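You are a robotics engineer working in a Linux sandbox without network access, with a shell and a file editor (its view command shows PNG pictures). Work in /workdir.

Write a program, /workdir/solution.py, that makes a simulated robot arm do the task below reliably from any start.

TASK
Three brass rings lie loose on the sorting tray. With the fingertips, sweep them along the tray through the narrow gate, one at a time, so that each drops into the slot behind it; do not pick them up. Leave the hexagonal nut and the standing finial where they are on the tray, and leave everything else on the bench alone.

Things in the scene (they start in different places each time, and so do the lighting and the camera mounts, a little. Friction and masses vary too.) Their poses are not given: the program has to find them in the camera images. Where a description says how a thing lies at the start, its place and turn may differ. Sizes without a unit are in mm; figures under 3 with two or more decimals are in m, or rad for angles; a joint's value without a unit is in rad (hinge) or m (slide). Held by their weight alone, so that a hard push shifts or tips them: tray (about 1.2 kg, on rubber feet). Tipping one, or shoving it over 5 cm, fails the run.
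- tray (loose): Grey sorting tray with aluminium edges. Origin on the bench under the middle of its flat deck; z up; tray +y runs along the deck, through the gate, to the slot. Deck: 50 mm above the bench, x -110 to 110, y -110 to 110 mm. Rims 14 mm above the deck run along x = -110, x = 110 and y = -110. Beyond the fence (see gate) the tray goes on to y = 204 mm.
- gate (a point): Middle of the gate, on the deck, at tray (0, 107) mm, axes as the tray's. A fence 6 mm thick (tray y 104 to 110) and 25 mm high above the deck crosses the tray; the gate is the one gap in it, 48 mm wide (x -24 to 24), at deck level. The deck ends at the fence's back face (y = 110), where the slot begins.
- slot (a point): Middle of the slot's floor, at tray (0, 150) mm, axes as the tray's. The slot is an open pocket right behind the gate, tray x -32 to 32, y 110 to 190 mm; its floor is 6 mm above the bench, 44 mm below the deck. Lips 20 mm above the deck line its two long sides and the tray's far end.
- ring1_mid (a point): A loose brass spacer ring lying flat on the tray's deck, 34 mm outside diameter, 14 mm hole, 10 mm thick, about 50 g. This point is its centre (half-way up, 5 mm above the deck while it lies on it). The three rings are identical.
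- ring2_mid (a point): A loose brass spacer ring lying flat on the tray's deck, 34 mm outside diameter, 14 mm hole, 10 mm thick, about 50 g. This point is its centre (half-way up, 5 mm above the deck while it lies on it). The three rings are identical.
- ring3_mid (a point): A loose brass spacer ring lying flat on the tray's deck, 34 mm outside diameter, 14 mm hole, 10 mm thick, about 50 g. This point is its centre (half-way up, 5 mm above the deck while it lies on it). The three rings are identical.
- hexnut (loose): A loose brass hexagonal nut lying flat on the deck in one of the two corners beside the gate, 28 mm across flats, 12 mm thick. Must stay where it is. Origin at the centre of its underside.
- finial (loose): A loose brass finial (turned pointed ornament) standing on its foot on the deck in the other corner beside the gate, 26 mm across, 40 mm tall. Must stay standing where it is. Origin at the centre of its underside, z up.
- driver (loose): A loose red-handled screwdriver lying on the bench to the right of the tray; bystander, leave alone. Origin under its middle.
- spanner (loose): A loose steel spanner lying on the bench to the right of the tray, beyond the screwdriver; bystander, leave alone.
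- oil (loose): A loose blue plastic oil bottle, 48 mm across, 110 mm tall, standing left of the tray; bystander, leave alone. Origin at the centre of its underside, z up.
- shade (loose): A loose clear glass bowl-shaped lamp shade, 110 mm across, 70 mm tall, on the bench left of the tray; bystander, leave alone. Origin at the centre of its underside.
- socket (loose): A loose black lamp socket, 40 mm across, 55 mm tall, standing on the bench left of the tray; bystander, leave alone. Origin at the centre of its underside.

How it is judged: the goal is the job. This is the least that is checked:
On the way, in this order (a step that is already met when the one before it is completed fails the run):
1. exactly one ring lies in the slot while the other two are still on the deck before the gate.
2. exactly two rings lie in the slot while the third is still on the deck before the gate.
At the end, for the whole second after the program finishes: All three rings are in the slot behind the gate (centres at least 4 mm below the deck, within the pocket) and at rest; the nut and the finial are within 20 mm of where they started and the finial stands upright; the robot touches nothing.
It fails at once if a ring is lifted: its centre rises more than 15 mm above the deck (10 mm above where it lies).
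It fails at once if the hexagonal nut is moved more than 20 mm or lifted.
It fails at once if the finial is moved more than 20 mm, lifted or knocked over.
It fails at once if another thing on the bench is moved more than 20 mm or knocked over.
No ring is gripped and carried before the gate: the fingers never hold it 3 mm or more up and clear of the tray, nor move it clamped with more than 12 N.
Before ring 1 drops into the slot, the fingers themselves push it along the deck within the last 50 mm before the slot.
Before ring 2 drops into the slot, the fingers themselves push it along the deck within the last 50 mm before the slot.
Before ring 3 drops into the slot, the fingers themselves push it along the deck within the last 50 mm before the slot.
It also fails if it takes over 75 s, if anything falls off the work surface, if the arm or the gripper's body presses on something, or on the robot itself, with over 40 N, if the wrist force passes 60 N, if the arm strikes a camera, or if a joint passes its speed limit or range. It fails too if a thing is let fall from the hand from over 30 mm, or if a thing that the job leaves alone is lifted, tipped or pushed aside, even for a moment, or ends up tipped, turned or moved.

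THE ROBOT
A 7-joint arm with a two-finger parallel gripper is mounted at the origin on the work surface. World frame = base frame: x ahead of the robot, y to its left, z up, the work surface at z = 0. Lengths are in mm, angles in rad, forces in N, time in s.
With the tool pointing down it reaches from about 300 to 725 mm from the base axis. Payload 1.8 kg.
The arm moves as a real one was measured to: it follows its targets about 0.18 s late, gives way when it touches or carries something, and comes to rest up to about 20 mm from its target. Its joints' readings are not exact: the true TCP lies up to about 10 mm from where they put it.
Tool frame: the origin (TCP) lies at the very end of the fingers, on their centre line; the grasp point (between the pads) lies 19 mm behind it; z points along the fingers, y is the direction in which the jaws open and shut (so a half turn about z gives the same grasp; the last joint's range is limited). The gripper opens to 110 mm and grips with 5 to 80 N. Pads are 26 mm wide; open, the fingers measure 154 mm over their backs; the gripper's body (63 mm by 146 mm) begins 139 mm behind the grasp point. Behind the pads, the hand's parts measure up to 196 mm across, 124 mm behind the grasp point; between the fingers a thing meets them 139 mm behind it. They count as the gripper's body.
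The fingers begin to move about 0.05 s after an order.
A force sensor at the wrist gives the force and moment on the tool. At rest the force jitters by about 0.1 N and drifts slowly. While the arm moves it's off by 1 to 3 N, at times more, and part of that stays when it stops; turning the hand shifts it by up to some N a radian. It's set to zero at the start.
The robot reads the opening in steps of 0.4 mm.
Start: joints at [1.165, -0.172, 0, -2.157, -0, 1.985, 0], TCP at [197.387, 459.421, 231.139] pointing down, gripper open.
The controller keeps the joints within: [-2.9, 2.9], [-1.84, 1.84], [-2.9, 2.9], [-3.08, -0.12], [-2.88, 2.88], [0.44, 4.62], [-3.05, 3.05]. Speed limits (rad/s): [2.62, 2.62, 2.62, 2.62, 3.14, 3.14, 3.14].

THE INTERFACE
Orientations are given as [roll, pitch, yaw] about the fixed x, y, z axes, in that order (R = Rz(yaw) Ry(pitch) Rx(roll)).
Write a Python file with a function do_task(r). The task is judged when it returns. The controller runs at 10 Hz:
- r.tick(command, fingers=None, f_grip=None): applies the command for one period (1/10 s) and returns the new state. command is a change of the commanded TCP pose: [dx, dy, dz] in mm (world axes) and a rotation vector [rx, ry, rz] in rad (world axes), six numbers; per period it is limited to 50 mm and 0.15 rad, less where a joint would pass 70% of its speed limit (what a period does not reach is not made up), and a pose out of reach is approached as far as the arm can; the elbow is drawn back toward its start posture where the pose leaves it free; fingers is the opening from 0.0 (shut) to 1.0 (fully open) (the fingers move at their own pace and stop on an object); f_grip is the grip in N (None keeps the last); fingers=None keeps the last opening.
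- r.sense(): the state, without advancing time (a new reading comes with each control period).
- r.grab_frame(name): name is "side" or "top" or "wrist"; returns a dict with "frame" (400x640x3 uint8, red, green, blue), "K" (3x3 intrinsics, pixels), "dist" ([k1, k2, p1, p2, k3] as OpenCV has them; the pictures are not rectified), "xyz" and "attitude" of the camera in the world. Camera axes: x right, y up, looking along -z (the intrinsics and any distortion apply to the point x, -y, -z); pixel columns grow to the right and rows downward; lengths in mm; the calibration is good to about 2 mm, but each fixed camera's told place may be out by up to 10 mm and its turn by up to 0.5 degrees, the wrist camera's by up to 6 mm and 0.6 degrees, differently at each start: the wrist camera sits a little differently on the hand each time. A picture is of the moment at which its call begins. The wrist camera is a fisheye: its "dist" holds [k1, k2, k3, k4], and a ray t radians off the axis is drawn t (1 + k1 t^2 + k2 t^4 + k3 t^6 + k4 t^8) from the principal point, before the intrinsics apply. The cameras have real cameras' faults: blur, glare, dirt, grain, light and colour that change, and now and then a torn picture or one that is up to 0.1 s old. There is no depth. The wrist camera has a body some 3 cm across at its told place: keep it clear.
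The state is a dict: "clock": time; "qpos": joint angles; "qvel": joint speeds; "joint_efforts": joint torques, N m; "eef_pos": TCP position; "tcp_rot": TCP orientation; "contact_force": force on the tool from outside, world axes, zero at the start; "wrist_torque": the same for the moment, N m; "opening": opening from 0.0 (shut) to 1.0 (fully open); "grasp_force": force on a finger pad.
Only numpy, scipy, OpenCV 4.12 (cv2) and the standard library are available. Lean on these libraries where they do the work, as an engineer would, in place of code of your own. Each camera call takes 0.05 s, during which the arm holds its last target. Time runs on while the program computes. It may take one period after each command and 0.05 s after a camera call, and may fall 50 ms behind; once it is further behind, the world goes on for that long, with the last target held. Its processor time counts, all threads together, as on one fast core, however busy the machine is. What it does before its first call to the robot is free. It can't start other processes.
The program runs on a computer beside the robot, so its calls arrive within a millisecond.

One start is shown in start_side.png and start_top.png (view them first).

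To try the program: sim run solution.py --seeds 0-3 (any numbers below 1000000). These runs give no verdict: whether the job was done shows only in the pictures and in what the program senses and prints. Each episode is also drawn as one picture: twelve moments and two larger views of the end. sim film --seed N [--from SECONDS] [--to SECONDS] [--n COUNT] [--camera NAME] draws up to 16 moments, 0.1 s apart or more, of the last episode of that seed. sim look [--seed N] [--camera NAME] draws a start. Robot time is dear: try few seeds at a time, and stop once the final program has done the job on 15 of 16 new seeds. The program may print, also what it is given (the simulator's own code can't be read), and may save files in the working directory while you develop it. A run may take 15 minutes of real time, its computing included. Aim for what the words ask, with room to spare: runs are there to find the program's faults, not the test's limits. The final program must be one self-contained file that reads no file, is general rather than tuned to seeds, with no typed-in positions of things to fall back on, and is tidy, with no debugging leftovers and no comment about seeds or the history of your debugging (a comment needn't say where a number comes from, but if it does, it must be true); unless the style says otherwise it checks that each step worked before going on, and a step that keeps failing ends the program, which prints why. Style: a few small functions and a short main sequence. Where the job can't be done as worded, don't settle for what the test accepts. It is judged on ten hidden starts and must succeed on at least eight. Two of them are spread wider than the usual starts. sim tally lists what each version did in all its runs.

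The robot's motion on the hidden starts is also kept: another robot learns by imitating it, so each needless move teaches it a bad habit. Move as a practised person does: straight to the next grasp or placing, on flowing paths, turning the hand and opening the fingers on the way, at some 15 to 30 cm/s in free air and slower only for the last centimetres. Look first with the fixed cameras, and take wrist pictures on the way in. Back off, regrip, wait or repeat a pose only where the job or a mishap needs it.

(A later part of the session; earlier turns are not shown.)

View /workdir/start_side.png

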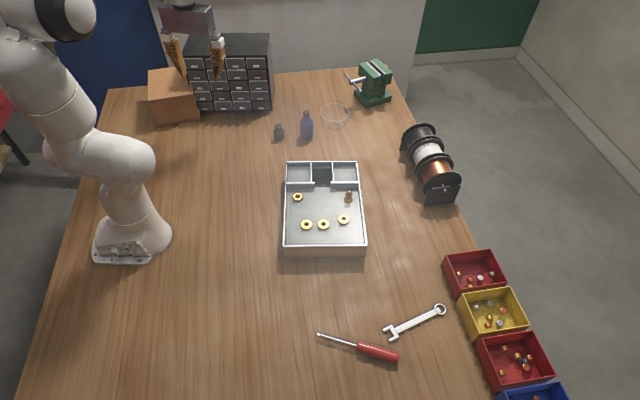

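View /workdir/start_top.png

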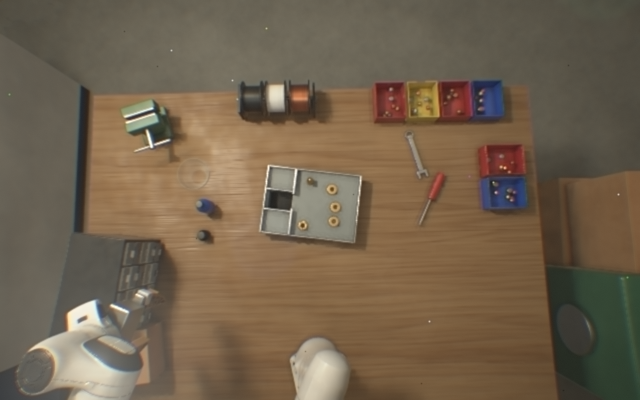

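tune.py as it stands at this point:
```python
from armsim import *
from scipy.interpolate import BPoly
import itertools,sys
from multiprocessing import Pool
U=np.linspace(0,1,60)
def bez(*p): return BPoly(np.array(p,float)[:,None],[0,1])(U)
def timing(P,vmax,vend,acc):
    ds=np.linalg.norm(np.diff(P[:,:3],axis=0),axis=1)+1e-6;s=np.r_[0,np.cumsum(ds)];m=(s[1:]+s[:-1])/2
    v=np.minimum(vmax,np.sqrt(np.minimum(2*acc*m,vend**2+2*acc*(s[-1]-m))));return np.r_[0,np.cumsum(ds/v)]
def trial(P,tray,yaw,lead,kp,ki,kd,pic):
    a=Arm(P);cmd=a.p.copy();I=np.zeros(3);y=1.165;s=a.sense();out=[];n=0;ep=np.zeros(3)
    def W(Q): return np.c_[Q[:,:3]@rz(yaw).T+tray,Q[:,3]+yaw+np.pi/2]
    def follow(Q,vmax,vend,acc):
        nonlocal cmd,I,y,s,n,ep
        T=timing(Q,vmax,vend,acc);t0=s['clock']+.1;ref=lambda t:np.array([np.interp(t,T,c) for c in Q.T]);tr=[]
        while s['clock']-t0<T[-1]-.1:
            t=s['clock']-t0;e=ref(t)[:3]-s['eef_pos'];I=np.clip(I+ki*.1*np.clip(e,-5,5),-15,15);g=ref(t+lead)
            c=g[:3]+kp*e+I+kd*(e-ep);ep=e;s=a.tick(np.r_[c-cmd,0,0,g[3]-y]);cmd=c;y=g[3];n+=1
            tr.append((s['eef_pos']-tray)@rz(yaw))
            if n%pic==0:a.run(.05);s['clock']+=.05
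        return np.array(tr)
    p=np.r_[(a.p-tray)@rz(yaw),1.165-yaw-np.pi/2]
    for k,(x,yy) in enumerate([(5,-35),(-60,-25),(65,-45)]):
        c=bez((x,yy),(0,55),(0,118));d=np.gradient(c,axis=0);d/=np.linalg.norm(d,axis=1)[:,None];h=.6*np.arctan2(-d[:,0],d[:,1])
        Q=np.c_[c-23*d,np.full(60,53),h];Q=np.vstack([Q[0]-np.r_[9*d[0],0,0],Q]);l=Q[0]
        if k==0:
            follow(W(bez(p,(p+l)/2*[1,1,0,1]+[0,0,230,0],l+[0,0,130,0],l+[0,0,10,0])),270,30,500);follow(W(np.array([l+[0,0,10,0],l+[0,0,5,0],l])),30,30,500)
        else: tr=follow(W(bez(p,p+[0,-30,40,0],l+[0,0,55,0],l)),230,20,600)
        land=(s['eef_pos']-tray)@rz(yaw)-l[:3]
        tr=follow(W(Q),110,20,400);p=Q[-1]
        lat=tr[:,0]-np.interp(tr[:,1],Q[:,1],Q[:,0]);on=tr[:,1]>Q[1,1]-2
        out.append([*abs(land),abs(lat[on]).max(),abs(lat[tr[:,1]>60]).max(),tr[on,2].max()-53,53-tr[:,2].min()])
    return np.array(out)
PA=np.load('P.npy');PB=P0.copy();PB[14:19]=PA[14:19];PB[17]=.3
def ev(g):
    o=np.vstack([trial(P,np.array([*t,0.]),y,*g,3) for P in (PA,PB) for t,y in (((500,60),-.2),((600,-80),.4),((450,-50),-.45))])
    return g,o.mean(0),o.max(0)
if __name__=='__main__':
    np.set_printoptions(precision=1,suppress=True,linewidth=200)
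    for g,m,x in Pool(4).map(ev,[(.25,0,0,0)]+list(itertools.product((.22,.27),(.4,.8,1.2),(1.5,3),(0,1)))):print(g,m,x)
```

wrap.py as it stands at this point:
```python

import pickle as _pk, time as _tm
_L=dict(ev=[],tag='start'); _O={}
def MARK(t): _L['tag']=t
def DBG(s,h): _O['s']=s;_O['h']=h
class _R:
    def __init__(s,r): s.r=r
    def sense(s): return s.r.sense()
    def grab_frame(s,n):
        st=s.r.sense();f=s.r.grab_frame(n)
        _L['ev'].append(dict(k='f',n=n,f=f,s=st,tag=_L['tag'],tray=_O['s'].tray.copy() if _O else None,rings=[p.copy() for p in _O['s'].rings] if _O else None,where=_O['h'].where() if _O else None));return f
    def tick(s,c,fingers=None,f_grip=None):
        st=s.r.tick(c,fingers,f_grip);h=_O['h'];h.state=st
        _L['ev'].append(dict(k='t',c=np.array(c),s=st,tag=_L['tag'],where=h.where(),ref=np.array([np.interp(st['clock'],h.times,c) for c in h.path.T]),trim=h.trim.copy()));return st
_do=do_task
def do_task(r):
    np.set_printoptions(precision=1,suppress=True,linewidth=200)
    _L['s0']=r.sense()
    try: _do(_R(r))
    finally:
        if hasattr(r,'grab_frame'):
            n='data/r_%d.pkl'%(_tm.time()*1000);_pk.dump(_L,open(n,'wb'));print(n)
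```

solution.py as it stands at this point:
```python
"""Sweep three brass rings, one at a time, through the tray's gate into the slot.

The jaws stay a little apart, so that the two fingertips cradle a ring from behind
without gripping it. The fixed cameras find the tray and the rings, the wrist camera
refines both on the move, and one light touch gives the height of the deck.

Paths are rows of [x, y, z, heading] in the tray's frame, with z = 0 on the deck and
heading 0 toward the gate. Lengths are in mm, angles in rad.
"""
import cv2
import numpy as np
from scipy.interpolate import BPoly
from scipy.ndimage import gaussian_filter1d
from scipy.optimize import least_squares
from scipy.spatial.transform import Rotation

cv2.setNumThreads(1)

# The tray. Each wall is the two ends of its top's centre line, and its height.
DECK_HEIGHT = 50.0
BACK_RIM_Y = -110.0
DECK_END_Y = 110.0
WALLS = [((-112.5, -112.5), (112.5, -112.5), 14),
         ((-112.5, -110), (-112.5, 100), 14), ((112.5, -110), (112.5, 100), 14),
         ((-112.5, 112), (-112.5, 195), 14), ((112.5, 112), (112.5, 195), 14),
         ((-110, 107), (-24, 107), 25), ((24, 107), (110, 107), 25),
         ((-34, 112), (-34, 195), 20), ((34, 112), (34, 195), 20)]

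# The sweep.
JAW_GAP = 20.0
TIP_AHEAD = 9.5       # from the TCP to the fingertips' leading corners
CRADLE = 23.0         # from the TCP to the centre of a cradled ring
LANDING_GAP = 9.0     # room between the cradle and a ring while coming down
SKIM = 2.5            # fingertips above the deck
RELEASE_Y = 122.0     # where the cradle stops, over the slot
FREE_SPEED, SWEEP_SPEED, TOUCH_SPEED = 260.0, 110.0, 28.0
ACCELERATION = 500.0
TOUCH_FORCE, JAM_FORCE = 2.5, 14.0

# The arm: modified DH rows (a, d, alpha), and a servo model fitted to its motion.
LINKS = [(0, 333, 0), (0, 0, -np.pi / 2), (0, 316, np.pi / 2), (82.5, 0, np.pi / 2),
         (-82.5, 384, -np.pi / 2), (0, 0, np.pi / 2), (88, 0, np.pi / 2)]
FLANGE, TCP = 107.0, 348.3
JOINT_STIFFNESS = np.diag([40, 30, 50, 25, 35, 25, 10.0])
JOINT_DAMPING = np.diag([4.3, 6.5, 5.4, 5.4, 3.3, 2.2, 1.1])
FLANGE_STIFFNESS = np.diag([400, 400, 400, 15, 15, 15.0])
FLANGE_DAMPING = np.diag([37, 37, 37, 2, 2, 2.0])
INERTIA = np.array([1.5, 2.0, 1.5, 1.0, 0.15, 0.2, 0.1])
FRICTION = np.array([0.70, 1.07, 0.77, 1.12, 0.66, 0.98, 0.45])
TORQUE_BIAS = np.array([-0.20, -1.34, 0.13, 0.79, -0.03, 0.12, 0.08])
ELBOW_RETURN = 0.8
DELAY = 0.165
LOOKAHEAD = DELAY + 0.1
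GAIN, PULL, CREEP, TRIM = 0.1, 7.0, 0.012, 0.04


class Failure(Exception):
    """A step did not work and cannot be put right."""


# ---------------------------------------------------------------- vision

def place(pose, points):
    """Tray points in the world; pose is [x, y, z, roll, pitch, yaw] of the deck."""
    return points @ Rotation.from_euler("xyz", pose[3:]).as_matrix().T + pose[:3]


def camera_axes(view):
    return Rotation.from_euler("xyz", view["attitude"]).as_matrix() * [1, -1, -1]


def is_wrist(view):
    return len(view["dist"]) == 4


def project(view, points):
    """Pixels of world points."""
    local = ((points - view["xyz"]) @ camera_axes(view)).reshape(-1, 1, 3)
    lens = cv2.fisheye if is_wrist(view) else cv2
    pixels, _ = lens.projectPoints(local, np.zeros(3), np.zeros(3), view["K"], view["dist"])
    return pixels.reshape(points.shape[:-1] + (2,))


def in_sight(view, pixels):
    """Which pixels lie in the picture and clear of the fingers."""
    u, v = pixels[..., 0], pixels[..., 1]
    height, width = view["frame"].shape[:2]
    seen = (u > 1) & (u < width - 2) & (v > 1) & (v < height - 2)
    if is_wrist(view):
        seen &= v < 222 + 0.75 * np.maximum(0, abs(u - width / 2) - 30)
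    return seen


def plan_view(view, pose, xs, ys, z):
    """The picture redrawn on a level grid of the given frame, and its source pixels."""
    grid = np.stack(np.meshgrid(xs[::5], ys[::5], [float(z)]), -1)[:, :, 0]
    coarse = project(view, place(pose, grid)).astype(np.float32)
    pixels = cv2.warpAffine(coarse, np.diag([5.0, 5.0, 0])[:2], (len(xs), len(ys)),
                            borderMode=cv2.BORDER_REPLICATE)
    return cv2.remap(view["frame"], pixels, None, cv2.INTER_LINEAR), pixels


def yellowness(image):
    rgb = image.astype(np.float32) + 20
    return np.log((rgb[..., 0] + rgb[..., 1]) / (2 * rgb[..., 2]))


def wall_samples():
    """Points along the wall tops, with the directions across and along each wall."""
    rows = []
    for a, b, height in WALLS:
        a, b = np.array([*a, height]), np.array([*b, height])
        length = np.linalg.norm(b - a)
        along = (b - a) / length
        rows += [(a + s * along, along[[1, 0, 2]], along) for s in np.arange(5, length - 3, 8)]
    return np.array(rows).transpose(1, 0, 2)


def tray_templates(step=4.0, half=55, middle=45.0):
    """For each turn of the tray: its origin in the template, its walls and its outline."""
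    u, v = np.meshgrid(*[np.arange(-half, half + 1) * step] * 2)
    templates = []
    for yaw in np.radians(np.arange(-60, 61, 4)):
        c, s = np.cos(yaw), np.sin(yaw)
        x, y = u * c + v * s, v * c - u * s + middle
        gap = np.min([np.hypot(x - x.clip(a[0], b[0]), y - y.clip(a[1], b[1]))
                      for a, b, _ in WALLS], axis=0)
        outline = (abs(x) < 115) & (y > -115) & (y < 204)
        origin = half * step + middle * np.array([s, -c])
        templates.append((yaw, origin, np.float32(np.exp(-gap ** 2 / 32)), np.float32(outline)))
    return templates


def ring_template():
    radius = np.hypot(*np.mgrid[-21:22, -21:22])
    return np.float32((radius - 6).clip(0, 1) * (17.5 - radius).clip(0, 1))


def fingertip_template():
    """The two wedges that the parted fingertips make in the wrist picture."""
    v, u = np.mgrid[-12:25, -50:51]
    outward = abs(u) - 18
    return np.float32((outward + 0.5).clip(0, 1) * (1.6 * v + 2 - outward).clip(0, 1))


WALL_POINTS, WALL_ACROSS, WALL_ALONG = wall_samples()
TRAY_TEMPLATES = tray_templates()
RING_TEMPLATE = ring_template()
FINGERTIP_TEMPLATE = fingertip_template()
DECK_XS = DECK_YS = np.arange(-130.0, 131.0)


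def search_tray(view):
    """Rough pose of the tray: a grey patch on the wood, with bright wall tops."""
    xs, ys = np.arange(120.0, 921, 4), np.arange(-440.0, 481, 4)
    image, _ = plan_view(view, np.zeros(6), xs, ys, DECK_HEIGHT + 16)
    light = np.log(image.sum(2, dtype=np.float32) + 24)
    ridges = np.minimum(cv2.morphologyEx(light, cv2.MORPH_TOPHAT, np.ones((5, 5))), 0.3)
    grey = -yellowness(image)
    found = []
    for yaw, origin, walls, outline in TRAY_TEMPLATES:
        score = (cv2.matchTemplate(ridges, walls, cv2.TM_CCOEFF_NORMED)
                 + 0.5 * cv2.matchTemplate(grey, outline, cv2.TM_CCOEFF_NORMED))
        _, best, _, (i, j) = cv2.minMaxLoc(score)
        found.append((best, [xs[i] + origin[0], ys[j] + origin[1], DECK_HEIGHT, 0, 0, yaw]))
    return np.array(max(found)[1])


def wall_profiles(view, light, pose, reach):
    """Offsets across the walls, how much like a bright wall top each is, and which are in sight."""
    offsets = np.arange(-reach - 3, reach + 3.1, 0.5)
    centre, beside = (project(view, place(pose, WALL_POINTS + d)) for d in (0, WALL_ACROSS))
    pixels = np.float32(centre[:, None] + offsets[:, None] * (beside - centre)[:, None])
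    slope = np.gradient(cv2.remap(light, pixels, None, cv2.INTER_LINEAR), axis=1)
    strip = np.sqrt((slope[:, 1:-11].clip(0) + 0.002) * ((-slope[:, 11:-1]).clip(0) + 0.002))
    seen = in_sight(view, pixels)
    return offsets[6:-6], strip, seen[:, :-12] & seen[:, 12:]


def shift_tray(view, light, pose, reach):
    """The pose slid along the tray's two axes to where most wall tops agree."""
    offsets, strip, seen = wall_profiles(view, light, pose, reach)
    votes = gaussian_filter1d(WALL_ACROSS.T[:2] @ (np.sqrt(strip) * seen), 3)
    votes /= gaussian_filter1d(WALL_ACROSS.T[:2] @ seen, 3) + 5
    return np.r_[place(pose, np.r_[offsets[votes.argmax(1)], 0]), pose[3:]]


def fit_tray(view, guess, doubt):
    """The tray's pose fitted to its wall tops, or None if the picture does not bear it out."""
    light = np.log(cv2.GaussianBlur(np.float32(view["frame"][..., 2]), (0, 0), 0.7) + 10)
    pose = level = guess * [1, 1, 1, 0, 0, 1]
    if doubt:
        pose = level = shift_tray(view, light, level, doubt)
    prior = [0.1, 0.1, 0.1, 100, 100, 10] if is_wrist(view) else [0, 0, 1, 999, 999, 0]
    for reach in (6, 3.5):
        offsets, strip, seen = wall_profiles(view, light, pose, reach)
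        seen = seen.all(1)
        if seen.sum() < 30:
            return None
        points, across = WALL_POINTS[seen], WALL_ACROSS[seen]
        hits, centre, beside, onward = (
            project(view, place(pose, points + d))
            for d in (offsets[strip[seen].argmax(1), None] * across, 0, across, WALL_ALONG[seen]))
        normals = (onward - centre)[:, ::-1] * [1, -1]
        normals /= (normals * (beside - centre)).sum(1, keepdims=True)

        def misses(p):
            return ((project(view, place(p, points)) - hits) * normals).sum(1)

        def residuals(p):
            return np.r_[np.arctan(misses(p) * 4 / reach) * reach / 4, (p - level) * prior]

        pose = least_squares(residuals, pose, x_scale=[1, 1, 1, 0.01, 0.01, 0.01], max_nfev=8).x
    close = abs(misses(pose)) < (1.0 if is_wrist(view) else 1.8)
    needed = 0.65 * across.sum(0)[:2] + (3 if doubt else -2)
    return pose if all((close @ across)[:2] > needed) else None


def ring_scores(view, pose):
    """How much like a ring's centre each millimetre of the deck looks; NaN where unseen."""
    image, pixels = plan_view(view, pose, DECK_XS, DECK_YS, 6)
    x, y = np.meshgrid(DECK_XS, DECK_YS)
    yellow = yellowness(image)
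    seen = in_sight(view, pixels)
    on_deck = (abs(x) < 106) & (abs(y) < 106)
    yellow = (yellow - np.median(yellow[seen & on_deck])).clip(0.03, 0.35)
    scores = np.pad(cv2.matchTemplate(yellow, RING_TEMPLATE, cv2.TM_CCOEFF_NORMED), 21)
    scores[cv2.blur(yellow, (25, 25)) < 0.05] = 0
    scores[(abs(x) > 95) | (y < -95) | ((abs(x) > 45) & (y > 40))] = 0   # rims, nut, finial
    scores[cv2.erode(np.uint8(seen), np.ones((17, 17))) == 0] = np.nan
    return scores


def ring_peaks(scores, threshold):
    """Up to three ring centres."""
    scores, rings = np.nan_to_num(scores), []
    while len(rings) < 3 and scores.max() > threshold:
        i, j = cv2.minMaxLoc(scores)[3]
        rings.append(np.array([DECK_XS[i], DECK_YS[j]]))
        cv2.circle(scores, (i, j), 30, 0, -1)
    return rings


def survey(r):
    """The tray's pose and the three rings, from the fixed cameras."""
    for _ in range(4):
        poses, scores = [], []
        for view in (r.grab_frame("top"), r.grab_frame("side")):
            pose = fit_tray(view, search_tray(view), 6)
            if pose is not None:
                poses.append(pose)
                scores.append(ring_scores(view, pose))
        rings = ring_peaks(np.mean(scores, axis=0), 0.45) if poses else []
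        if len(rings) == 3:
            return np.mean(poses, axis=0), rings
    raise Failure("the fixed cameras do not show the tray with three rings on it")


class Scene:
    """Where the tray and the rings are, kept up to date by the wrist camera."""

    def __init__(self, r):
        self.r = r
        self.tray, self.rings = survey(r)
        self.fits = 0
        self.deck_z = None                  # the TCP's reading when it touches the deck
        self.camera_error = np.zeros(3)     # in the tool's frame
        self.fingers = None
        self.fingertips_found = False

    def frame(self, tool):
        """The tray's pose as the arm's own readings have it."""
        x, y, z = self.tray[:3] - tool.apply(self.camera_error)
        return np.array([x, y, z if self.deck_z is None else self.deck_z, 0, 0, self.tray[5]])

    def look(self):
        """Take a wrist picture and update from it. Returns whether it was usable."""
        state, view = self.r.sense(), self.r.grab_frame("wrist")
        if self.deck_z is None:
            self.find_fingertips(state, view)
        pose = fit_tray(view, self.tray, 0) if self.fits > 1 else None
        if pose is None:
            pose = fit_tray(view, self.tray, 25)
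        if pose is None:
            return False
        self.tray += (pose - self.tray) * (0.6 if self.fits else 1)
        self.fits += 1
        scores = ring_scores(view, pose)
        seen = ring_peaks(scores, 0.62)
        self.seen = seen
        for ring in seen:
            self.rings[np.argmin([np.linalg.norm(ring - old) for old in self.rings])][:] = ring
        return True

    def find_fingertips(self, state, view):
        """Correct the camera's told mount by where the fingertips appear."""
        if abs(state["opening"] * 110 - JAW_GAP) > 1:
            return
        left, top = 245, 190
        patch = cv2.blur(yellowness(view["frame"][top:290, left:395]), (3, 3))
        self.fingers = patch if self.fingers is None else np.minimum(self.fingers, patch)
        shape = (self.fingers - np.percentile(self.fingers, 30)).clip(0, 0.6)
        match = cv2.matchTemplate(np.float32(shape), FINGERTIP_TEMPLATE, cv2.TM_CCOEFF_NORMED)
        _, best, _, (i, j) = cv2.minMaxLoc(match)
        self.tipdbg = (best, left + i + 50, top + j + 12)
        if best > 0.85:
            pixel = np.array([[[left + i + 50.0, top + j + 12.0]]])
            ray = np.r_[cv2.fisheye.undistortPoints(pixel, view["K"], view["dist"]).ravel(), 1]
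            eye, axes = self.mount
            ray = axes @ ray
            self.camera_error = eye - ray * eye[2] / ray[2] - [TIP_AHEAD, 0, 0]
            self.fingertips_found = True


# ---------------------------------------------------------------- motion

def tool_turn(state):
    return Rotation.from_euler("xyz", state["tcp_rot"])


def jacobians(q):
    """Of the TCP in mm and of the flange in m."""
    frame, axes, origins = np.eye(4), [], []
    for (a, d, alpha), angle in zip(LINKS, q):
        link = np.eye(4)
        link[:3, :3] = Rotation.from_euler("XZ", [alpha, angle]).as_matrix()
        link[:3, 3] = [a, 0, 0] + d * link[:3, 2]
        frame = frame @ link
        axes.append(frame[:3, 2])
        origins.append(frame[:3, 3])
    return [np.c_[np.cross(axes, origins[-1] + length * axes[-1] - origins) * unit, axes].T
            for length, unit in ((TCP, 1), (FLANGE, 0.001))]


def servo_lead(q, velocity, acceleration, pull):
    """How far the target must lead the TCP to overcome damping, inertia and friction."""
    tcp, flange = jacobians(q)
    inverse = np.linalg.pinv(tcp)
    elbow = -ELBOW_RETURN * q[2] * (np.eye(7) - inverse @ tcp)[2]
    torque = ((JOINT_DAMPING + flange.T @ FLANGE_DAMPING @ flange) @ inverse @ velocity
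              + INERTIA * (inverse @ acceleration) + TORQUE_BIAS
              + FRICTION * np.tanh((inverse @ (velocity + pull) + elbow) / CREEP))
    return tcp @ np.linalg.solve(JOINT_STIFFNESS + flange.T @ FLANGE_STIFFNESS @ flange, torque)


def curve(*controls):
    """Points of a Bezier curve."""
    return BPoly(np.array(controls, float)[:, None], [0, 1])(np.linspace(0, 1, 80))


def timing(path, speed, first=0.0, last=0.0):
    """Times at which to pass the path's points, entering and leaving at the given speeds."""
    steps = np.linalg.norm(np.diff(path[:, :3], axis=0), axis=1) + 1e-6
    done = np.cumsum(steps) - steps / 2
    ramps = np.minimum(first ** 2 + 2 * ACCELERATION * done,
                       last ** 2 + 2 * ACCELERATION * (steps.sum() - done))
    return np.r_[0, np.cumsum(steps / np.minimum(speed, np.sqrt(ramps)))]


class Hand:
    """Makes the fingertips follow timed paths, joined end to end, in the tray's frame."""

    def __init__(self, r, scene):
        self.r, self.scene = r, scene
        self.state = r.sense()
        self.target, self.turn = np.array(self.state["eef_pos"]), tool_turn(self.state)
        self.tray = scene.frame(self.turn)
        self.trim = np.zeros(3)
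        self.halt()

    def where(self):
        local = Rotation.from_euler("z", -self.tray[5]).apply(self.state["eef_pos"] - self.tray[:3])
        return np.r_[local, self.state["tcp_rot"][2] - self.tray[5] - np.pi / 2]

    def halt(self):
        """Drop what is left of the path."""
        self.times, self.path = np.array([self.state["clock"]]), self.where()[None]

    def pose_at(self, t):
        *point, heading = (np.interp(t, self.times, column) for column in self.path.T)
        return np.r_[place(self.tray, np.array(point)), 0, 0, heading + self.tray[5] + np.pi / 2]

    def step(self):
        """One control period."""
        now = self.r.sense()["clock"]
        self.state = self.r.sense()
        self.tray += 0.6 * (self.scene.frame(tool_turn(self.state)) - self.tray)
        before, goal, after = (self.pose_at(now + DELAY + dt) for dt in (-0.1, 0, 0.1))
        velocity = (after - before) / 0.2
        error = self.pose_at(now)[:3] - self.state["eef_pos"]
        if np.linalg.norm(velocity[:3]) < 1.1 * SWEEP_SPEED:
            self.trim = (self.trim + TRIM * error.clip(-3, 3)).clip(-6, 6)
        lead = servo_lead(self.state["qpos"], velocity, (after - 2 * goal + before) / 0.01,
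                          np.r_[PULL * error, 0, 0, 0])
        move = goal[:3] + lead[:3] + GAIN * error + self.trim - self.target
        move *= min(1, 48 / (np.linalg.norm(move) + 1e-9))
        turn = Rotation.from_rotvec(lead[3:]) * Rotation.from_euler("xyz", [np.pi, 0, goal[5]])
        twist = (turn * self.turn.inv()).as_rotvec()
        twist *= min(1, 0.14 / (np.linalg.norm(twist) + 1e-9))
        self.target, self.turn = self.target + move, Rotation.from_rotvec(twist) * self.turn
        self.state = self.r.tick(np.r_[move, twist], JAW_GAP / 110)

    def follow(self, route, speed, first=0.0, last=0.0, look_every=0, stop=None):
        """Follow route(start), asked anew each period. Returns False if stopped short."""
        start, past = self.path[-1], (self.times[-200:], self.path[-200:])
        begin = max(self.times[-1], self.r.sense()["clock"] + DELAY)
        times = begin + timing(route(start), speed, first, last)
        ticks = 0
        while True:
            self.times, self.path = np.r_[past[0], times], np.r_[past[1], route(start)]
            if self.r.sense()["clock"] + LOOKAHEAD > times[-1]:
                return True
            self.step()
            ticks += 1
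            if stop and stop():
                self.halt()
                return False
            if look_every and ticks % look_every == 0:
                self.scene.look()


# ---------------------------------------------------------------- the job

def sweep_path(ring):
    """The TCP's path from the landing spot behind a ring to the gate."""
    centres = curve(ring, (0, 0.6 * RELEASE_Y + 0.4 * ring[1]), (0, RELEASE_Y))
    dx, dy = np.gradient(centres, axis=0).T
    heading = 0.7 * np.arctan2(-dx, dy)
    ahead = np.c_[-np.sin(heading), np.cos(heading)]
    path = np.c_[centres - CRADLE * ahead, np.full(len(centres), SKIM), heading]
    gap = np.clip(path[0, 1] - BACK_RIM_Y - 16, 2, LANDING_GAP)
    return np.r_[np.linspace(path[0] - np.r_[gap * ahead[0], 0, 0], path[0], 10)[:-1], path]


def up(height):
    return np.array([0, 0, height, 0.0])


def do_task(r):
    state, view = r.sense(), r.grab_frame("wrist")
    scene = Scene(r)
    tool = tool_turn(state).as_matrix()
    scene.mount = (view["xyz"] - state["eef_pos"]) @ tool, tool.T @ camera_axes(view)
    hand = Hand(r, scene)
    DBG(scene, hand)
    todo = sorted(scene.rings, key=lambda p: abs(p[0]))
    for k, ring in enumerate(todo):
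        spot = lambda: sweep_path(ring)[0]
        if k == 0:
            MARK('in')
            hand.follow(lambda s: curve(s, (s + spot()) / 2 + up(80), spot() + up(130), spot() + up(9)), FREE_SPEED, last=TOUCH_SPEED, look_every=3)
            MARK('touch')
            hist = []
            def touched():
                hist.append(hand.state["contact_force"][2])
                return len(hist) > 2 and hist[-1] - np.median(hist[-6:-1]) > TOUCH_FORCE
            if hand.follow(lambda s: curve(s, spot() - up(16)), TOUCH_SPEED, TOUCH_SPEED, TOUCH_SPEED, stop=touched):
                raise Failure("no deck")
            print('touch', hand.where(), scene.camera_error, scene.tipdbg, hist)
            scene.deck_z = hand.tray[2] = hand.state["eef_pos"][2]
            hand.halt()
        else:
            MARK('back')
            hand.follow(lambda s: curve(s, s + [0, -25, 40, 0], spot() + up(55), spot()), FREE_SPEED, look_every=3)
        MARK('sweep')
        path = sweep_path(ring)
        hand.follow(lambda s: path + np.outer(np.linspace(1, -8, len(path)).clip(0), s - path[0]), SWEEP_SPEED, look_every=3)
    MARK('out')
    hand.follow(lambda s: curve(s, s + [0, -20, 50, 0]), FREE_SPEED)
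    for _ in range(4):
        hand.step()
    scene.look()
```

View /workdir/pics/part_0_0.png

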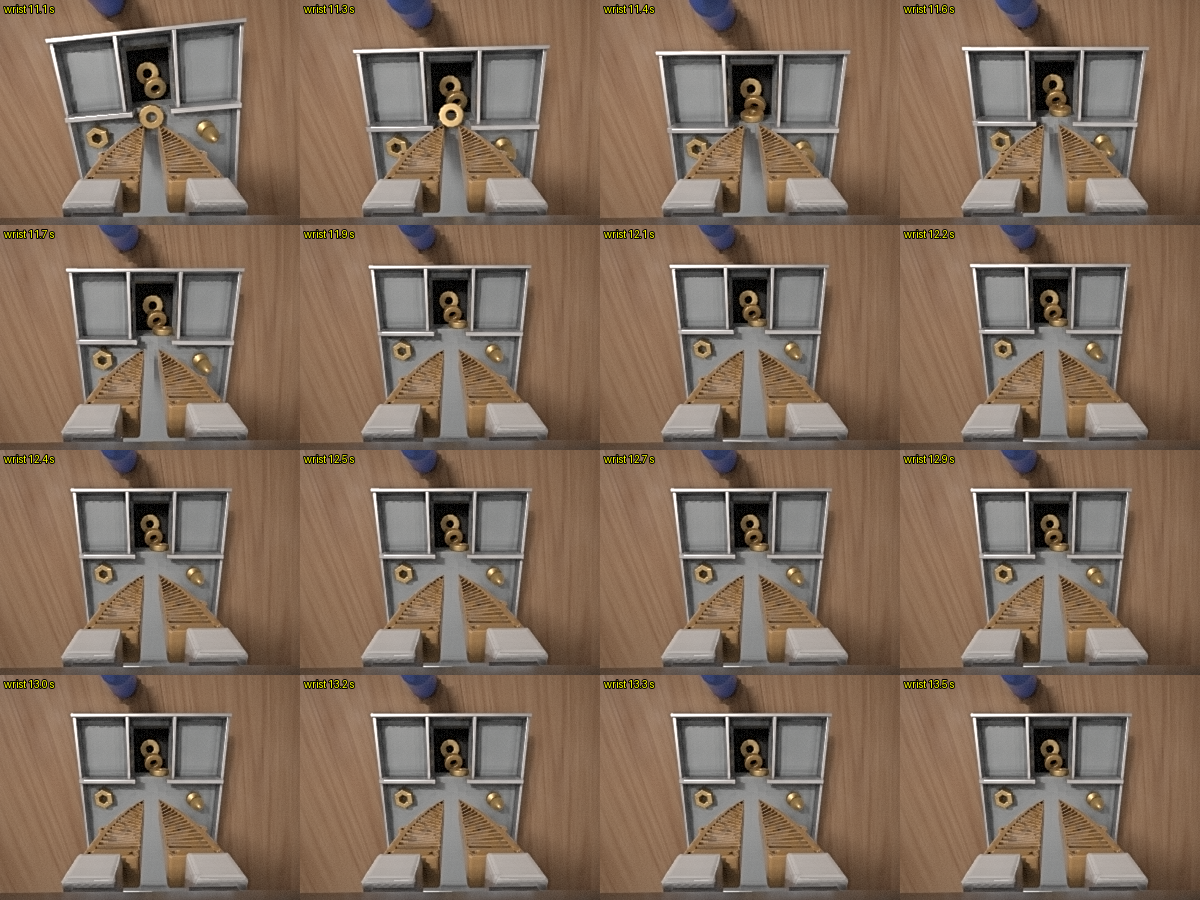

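```bash
cd /workdir; python3 - <<'E'
s=open('solution.py').read()
a=s.index('class Scene:');b=s.index('# ---------------------------------------------------------------- motion')
s=s[:a]+'''def tool_turn(state):
    return Rotation.from_euler("xyz", state["tcp_rot"])


class Ring:
    """A ring's centre on the tray: the median of its latest sightings."""

    def __init__(self, centre):
        self.assume(centre)

    def assume(self, centre):
        self.sightings, self.centre = [centre], centre

    def sight(self, centre):
        self.sightings = self.sightings[-2:] + [centre]
        self.centre = np.median(self.sightings, axis=0)


class Scene:
    """Where the tray and the rings are, kept up to date by the wrist camera."""

    def __init__(self, r):
        self.r = r
        state, view = r.sense(), r.grab_frame("wrist")
        tool = tool_turn(state).as_matrix()
        self.mount = (view["xyz"] - state["eef_pos"]) @ tool, tool.T @ camera_axes(view)
        self.mount_error = None     # of the wrist camera, in the tool's frame
        self.silhouette = np.inf    # what has been yellow in every wrist picture: the fingers
        self.deck_z = None          # the TCP's reading when it touches the deck
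        self.fits = 0
        self.tray, centres = survey(r)
        self.rings = [Ring(centre) for centre in centres]

    def on_deck(self):
        return [ring for ring in self.rings if ring.centre[1] < DECK_END_Y]

    def calibrated(self):
        return self.fits >= 2 and self.mount_error is not None

    def tray_for_arm(self, tool):
        """The tray's pose as the arm's own readings have it."""
        x, y, z = self.tray[:3] - (0 if self.mount_error is None else tool.apply(self.mount_error))
        return np.array([x, y, z if self.deck_z is None else self.deck_z, 0, 0, self.tray[5]])

    def look(self):
        """Update from a wrist picture. Returns its ring scores, or None if it was unusable."""
        state, view = self.r.sense(), self.r.grab_frame("wrist")
        if self.deck_z is None and abs(state["opening"] * FULL_OPENING - JAW_GAP) < 1:
            self.find_fingertips(view)
        pose = fit_tray(view, self.tray, 0) if self.fits >= 2 else None
        if pose is None:
            pose = fit_tray(view, self.tray, 25)
        if pose is None:
            return None
        self.tray += (pose - self.tray) * (0.6 if self.fits else 1)
        self.fits += 1
        scores = ring_scores(view, pose)
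        seen = ring_peaks(scores, 0.65)
        if seen:
            distances = cdist(seen, [ring.centre for ring in self.rings])
            for i, j in zip(*linear_sum_assignment(distances)):
                self.rings[j].sight(seen[i])
        return scores

    def find_fingertips(self, view):
        """Correct the camera's told mount by where the fingertips appear."""
        left, top = 240, 190
        patch = cv2.blur(yellowness(view["frame"][top:top + 100, left:left + 160]), (3, 3))
        self.silhouette = np.minimum(self.silhouette, patch)
        shape = np.float32(self.silhouette - np.percentile(self.silhouette, 30)).clip(0, 0.6)
        match = cv2.matchTemplate(shape, FINGERTIP_TEMPLATE, cv2.TM_CCOEFF_NORMED)
        _, best, _, corner = cv2.minMaxLoc(match)
        if best > 0.8:
            pixel = np.array([[corner]]) + [left + 50.0, top + 12.0]
            x, y = cv2.fisheye.undistortPoints(pixel, view["K"], view["dist"]).ravel()
            eye, ray = self.mount[0], self.mount[1] @ [x, y, 1]
            self.mount_error = eye - ray * eye[2] / ray[2] - [TIP_AHEAD, 0, 0]

    def brass_in_slot(self):
        """How brassy each millimetre of the slot's mouth looks, from 0 to 1."""
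        xs, ys = np.arange(-30.0, 31), np.arange(DECK_END_Y, 191)
        image, _ = plan_view(self.r.grab_frame("wrist"), self.tray, xs, ys, 0)
        return ((yellowness(cv2.blur(image, (3, 3))) - 0.15) / 0.25).clip(0, 1)


'''+s[b:]
s=s.replace('''def tool_turn(state):
    return Rotation.from_euler("xyz", state["tcp_rot"])


def jacobians''','def jacobians')
s=s.replace("import least_squares","import least_squares, linear_sum_assignment\nfrom scipy.spatial.distance import cdist")
s=s.replace("JAW_GAP = 20.0","FULL_OPENING, JAW_GAP = 110.0, 20.0").replace("RELEASE_Y = 122.0","RELEASE_Y = 128.0")
s=s.replace("TOUCH_FORCE, JAM_FORCE = 2.5, 14.0","TOUCH_FORCE, JAM_FORCE = 2.5, 9.0\nMAX_MISHAPS = 4")
s=s.replace('''# ---------------------------------------------------------------- vision''','''class Mishap(Exception):
    """A step did not work; a fresh look and another try may put it right."""


# ---------------------------------------------------------------- vision''')
a=s.index('def timing')
s=s[:a]+'''def timing(path, speed, first, last, braking):
    """Times at which to pass the path's points, entering and leaving at the given speeds."""
    steps = np.linalg.norm(np.diff(path[:, :3], axis=0), axis=1) + 1e-6
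    done = np.cumsum(steps) - steps / 2
    left = steps.sum() - done
    gentle = np.minimum(left, 15)
    ramps = np.minimum(first ** 2 + 2 * ACCELERATION * done,
                       last ** 2 + 2 * braking * gentle + 2 * ACCELERATION * (left - gentle))
    return np.r_[0, np.cumsum(steps / np.minimum(speed, np.sqrt(ramps)))]


def limited(vector, length):
    return vector * min(1, length / (np.linalg.norm(vector) + 1e-9))


class Hand:
    """Makes the fingertips follow timed paths, joined end to end, in the tray's frame."""

    def __init__(self, r, scene):
        self.r, self.scene = r, scene
        self.state = r.sense()
        self.target, self.turn = np.array(self.state["eef_pos"]), tool_turn(self.state)
        self.tray = scene.tray_for_arm(self.turn)
        self.trim = np.zeros(3)
        self.halt()

    def where(self):
        point = Rotation.from_euler("z", -self.tray[5]).apply(self.state["eef_pos"] - self.tray[:3])
        return np.r_[point, (self.state["tcp_rot"][2] - self.tray[5] + np.pi / 2) % (2 * np.pi) - np.pi]

    def halt(self):
        """Drop what is left of the path."""
        self.times, self.path = np.array([self.state["clock"]]), self.where()[None]

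    def pose_at(self, t):
        *point, heading = (np.interp(t, self.times, column) for column in self.path.T)
        return np.r_[place(self.tray, np.array(point)), 0, 0, heading + self.tray[5] + np.pi / 2]

    def step(self):
        """One control period."""
        state = self.r.sense()
        now = state["clock"]
        self.tray += 0.6 * (self.scene.tray_for_arm(tool_turn(state)) - self.tray)
        before, goal, after = (self.pose_at(now + DELAY + dt) for dt in (-0.1, 0, 0.1))
        velocity, acceleration = (after - before) / 0.2, (after - 2 * goal + before) / 0.01
        error = self.pose_at(now)[:3] - state["eef_pos"]
        if np.linalg.norm(velocity[:3]) < 1.1 * SWEEP_SPEED:
            self.trim = (self.trim + TRIM * error.clip(-3, 3)).clip(-6, 6)
        lead = servo_lead(state["qpos"], velocity, acceleration, np.r_[PULL * error, 0, 0, 0])
        turn = Rotation.from_rotvec(lead[3:]) * Rotation.from_euler("xyz", [np.pi, 0, goal[5]])
        move = limited(goal[:3] + lead[:3] + GAIN * error + self.trim - self.target, 49)
        twist = limited((turn * self.turn.inv()).as_rotvec(), 0.14)
        self.target, self.turn = self.target + move, Rotation.from_rotvec(twist) * self.turn
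        self.state = self.r.tick(np.r_[move, twist], JAW_GAP / FULL_OPENING)

    def follow(self, route, speed, first=0.0, last=0.0, braking=ACCELERATION):
        """Follow route(start), asked anew each period; yields a count of the periods."""
        start, past_times, past_path = self.path[-1], self.times[-200:], self.path[-200:]
        begin = max(self.times[-1], self.r.sense()["clock"] + DELAY)
        self.times = np.r_[past_times, begin + timing(route(start), speed, first, last, braking)]
        for period in itertools.count(1):
            self.path = np.r_[past_path, route(start)]
            if self.r.sense()["clock"] + LOOKAHEAD > self.times[-1]:
                return
            self.step()
            yield period

    def check_force(self):
        """Only the deck may bear on the fingertips, and that lightly."""
        fx, fy, fz = self.state["contact_force"]
        on_deck = self.scene.deck_z is not None and self.where()[2] < 5
        if np.hypot(fx, fy) > JAM_FORCE or fz > (25 if on_deck else JAM_FORCE):
            raise Mishap("the fingers ran into something")


# ---------------------------------------------------------------- the job

def up(height):
    return np.array([0, 0, height, 0.0])


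def ahead(heading):
    return np.stack([-np.sin(heading), np.cos(heading)], -1)


def sweep_path(ring):
    """The TCP's path from the landing spot behind a ring to the gate."""
    y = ring.centre[1]
    centres = curve(ring.centre, (0, max(60 + 0.2 * y, y + 5)), (0, RELEASE_Y))
    dx, dy = np.gradient(centres, axis=0).T
    heading = 0.7 * np.arctan2(-dx, dy)     # the cradle takes up the rest of the slant
    path = np.c_[centres - CRADLE * ahead(heading), np.full(len(centres), SKIM), heading]
    gap = np.clip(path[0, 1] - BACK_RIM_Y - 16, 2, LANDING_GAP)
    spot = path[0] - np.r_[gap * ahead(heading[0]), 0, 0]
    return np.r_[np.linspace(spot, path[0], 9, endpoint=False), path]


def next_ring(rings):
    """The ring whose way is clear of the others; of several, the one nearest the middle."""
    def merit(ring):
        others = [other.centre for other in rings if other is not ring]
        room = cdist(sweep_path(ring)[:, :2], others).min() if others else np.inf
        return min(room, 40) - 0.1 * abs(ring.centre[0])
    return max(rings, key=merit)


def touch_down_behind(hand, scene, ring):
    """Fly in, taking wrist pictures on the way, and feel for the deck behind the ring."""
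    def route(start):
        spot = sweep_path(ring)[0]
        return curve(start, (start + spot) / 2 + up(0.4 * start[2]),
                     spot + up(0.7 * start[2]), spot + up(9))

    for period in hand.follow(route, FREE_SPEED, last=TOUCH_SPEED, braking=250):
        hand.check_force()
        height = hand.where()[2]
        if height < 70 and not scene.calibrated():
            raise Mishap("the wrist camera has not found the tray and the fingertips")
        if period % 2 == 0 and period > 4 and hand.where()[0] > -260:
            scene.look()

    forces = [hand.state["contact_force"][2]]
    for _ in hand.follow(lambda start: curve(start, sweep_path(ring)[0] - up(18)),
                         TOUCH_SPEED, TOUCH_SPEED, TOUCH_SPEED):
        forces.append(hand.state["contact_force"][2])
        if forces[-1] - np.median(forces[-6:-1]) > TOUCH_FORCE and hand.where()[2] < 8.5:
            scene.deck_z = hand.tray[2] = hand.state["eef_pos"][2]
            return hand.halt()
        hand.check_force()
    raise Mishap("the fingertips did not find the deck")


def hop_behind(hand, scene, ring):
    """Arc back over the ring and come down behind it, checking that the gate is clear."""
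    def route(start):
        spot = sweep_path(ring)[0]
        return curve(start, start + [0, -25, max(0, 42 - start[2]), 0], spot + up(58), spot)

    waiting = len(scene.on_deck())
    for period in hand.follow(route, FREE_SPEED, braking=200):
        hand.check_force()
        if period % 3 == 1 and period > 1:
            scene.look()
        if len(scene.on_deck()) > waiting:
            raise Mishap("a ring did not drop")


def sweep(hand, scene, ring):
    """Push the ring through the gate, watching that it stays in the cradle."""
    path = sweep_path(ring)
    fade = np.linspace(1, -8, len(path)).clip(0)
    misses = 0
    for period in hand.follow(lambda start: path + np.outer(fade, start - path[0]), SWEEP_SPEED):
        hand.check_force()
        tcp = hand.where()
        cradle = tcp[:2] + CRADLE * ahead(tcp[3])
        if period % 3 == 0 and period > 3 and cradle[1] < 85:
            ring.assume(cradle)
            scores = scene.look()
            if scores is not None:
                near = np.hypot(DECK_XS - cradle[0], DECK_YS[:, None] - cradle[1]) < 14
                misses = misses + 1 if np.nan_to_num(scores)[near].max() < 0.4 else 0
            if misses == 2:
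                raise Mishap("the ring slipped off the fingertips")
    ring.assume(np.array([0, RELEASE_Y]))


def rise_and_look(hand, scene, route, pictures):
    for _ in hand.follow(route, FREE_SPEED):
        pass
    for _ in range(pictures):
        hand.step()
        scene.look()


def withdraw(hand, scene):
    """Lift clear of the gate and check that the last ring has dropped."""
    rise_and_look(hand, scene, lambda start: curve(start, start + [0, -30, 50, 0]), 2)
    if scene.on_deck():
        raise Mishap("a ring did not drop")


def look_over_deck(hand, scene):
    """After a mishap: go up to where the wrist camera sees the whole deck."""
    hand.halt()
    rise_and_look(hand, scene, lambda start: curve(start, start + up(80), (0, -65, 120, 0)), 5)


def wait_until_still(r, scene):
    before = scene.brass_in_slot()
    for _ in range(30):
        for _ in range(3):
            r.tick(np.zeros(6))
        now = scene.brass_in_slot()
        if now.sum() > 300 and np.sum(abs(now - before) > 0.5) < 25:
            return
        before = now
    raise Failure("the rings are not seen at rest in the slot")


def clear_deck(hand, scene):
    while scene.on_deck():
        ring = next_ring(scene.on_deck())
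        if scene.deck_z is None:
            touch_down_behind(hand, scene, ring)
        else:
            hop_behind(hand, scene, ring)
        sweep(hand, scene, ring)
    withdraw(hand, scene)


def do_task(r):
    try:
        scene = Scene(r)
        hand = Hand(r, scene)
        for _ in range(MAX_MISHAPS):
            try:
                clear_deck(hand, scene)
                wait_until_still(r, scene)
                print("The three rings are in the slot.")
                return
            except Mishap as mishap:
                print(f"Mishap: {mishap}.")
                look_over_deck(hand, scene)
        raise Failure("too many mishaps")
    except Failure as failure:
        print(f"Stopped: {failure}.")
'''
s=s.replace('import cv2\n','import itertools\n\nimport cv2\n',1)
open('solution.py','w').write(s)
w=open('wrap.py').read()
w=w.replace('''def MARK(t): _L['tag']=t
def DBG(s,h): _O['s']=s;_O['h']=h
''','''def _tag(n):
    f=globals()[n]
    def g(*a):
        _L['tag']=n[:5]
        if n=='clear_deck': _O['h'],_O['s']=a
        return f(*a)
    globals()[n]=g
for _n in ('clear_deck','touch_down_behind','hop_behind','sweep','withdraw','look_over_deck','wait_until_still'): _tag(_n)
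''').replace("p.copy() for p in _O['s'].rings","p.centre.copy() for p in _O['s'].rings").replace("if hasattr(r,'grab_frame'):","if _O: _L['me']=_O['s'].mount_error;_L['deck']=_O['s'].deck_z;print('mount',_L['me'],'deck-vis',(_L['deck'] or 0)-_O['s'].tray[2],'tray',_O['s'].tray*[1,1,1,57,57,57])\n        if 1:")
open('wrap.py','w').write(w)
E
cat solution.py wrap.py > dev.py; sim run dev.py --seeds 1-4; sim tally
cat > stat.py <<'E'
import pickle,glob,sys,numpy as np,cv2
import solution as S
np.set_printoptions(precision=1,suppress=True,linewidth=200)
rows=[]
for fn in sorted(glob.glob('data/r_*'))[-int(sys.argv[1]):]:
    L=pickle.load(open(fn,'rb'));T=[e for e in L['ev'] if e['k']=='t'];F=[e for e in L['ev'] if e['k']=='f' and e['n']=='wrist' and e['tray'] is not None]
    if not T: print(fn,'none');continue
    sw=[e for e in T if e['tag']=='sweep'];W=np.array([e['where'] for e in sw]);R=np.array([e['ref'] for e in sw]);mv=(R[:,2]<2.6)&(R[:,2]>2.4)
    g=np.array([e['where'] for e in T if e['where'][1]>70 and e['where'][2]<20])
    Fo=np.array([e['s']['contact_force'] for e in T]);ok=[];cr=[];sc=[]
    for e in F:
        if e['tag']=='wait_':continue
        p=S.fit_tray(e['f'],e['tray'],0)
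        if p is None:p=S.fit_tray(e['f'],e['tray'],25)
        ok.append('.' if p is None else e['tag'][0])
        if p is not None and e['tag']=='sweep':
            s=S.ring_scores(e['f'],p);c=e['where'][:2]+S.CRADLE*S.ahead(e['where'][3]);near=np.hypot(S.DECK_XS-c[0],S.DECK_YS[:,None]-c[1])<14
            s=np.nan_to_num(s)*near;sc.append(s.max());i,j=cv2.minMaxLoc(s)[3];d=np.array([i-130,j-130])-c;a=S.ahead(e['where'][3]);cr.append([d@[a[1],-a[0]],d@a])
    print(fn[-10:],'z %.1f..%.1f'%(W[mv,2].min(),W[mv,2].max()),'gate x %.1f..%.1f'%(g[g[:,1]>85,0].min(),g[g[:,1]>85,0].max()),'ymax %.0f ymin %.0f'%(g[:,1].max(),W[:,1].min()),'Fxy %.1f Fz %.1f'%(np.hypot(*Fo.T[:2]).max(),Fo[:,2].max()),'nz>2.5:',(Fo[:,2]>2.5).sum(),'cradle',np.median(cr,0),'score %.2f'%min(sc),''.join(ok),'rings0',np.array(F[0]['rings']).ravel().astype(int),'d',np.abs(np.array(F[0]['rings'])-np.array([e for e in F if e['tag']=='touch'][-1]['rings'])).max())
    w=[e for e in F if e['tag']=='wait_'];B=[]
    for e in w:
        class Q: tray=e['tray'];r=type('r',(),{'grab_frame':staticmethod(lambda n:e['f'])})
        B.append(S.Scene.brass_in_slot(Q))
    print('      brass',[int(b.sum()) for b in B],[int((abs(a-b)>.5).sum()) for a,b in zip(B,B[1:])])
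    pick=[[e for e in F if e['tag']=='sweep'][1],F[-1]]
    rows.append(np.vstack([e['f']['frame'][:290,160:480] for e in pick]))
while len(rows)%6 and len(rows)>6: rows.append(rows[0]*0)
cv2.imwrite('a.png',np.vstack([np.hstack(rows[i:i+6]) for i in range(0,len(rows),6)])[...,::-1])
E
mv stat.py stats.py; python3 stats.py 4
```

View /workdir/a.png

```text
seed 1: ran (14.47 s, 0.22 s of it while the program computed)
  peaks (forces smoothed over 0.04 s; joint_speed as a share of its limit): {'wrist_N': 9.27, 'joint_speed': 0.34}
  printed:
    The three rings are in the slot.
    mount [ 2.9 -4.1  0. ] deck-vis -0.2776098459303782 tray [538.3  77.   54.3  -0.3  -0.6  15.6]
    data/r_1799217474972.pkl
seed 2: ran (14.83 s, 0.18 s of it while the program computed)
  peaks (forces smoothed over 0.04 s; joint_speed as a share of its limit): {'wrist_N': 10.03, 'joint_speed': 0.36}
  printed:
    The three rings are in the slot.
    mount [1.7 1.4 0. ] deck-vis 0.8535581831838641 tray [ 542.1 -126.7   53.1   -0.1   -1.   -19.9]
    data/r_1799217473375.pkl
seed 3: ran (15.11 s, 0.31 s of it while the program computed)
  peaks (forces smoothed over 0.04 s; joint_speed as a share of its limit): {'wrist_N': 7.2, 'joint_speed': 0.32}
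  printed:
    The three rings are in the slot.
    mount [5.2 0.3 0. ] deck-vis -2.9366386550226053 tray [556.7  18.3  57.1  -0.2  -0.4  -6.1]
    data/r_1799217473094.pkl
seed 4: ran (15.41 s, 0.16 s of it while the program computed)
  peaks (forces smoothed over 0.04 s; joint_speed as a share of its limit): {'wrist_N': 8.03, 'joint_speed': 0.32}
  printed:
    The three rings are in the slot.
    mount [7.6 0.9 0. ] deck-vis 6.0620973715417605 tray [ 637.7 -128.1   49.2   -0.4   -0.4    0.7]
    data/r_1799217475897.pkl
seed 1 drawn, picture: /workdir/pics/film_7_1.png
seed 2 drawn, picture: /workdir/pics/film_7_2.png
seed 3 drawn, picture: /workdir/pics/film_7_3.png
seed 4 drawn, picture: /workdir/pics/film_7_4.png
4 run
version 1, probe0.py: 1 runs, on seeds 0; peak wrist force 0 N, highest fall 0 mm, largest shift of a thing to be left alone 0 mm
version 2, probe1.py: 1 runs, on seeds 0; peak wrist force 8 N, highest fall 0 mm, largest shift of a thing to be left alone 0 mm
version 3, dev.py: 1 runs, on seeds 0; peak wrist force 10 N, highest fall 14 mm, largest shift of a thing to be left alone 0 mm
version 4, dev.py: 4 runs, on seeds 1-4; peak wrist force 10 N, highest fall 15 mm, largest shift of a thing to be left alone 5 mm
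The program as it stands hasn't run.
473094.pkl z 0.8..4.2 gate x -6.7..1.7 ymax 108 ymin -72 Fxy 2.5 Fz 6.5 nz>2.5: 2 cradle [ 1.1 -2. ] score 0.74 t.ttttttssshhhhssshhhhsssww rings0 [ -4 -39 -66 -30  50 -36] d 2.0
      brass [1310, 1316] [15]
473375.pkl z 0.9..4.2 gate x -3.7..3.1 ymax 108 ymin -60 Fxy 6.3 Fz 9.6 nz>2.5: 3 cradle [ 1.5 -1. ] score 0.55 tttttttssshhhsssh.hsssww rings0 [ 54 -26  -5 -32 -53 -25] d 2.0
      brass [1517, 1504] [4]
474972.pkl z 1.1..4.0 gate x -4.2..4.2 ymax 105 ymin -70 Fxy 5.0 Fz 8.9 nz>2.5: 3 cradle [ 0.2 -2.2] score 0.63 ..tttttttsshhhhsssh.hsssww rings0 [ 47 -39  -5 -18 -51 -19] d 0.0
      brass [1540, 1531] [3]
475897.pkl z 0.5..3.5 gate x -3.8..4.6 ymax 110 ymin -70 Fxy 5.5 Fz 7.5 nz>2.5: 2 cradle [-0.4 -4.1] score 0.76 ..tttttttssshhhhssshhhhsssww rings0 [-48 -38  10 -37  63 -33] d 1.0
      brass [1348, 1352] [1]
```

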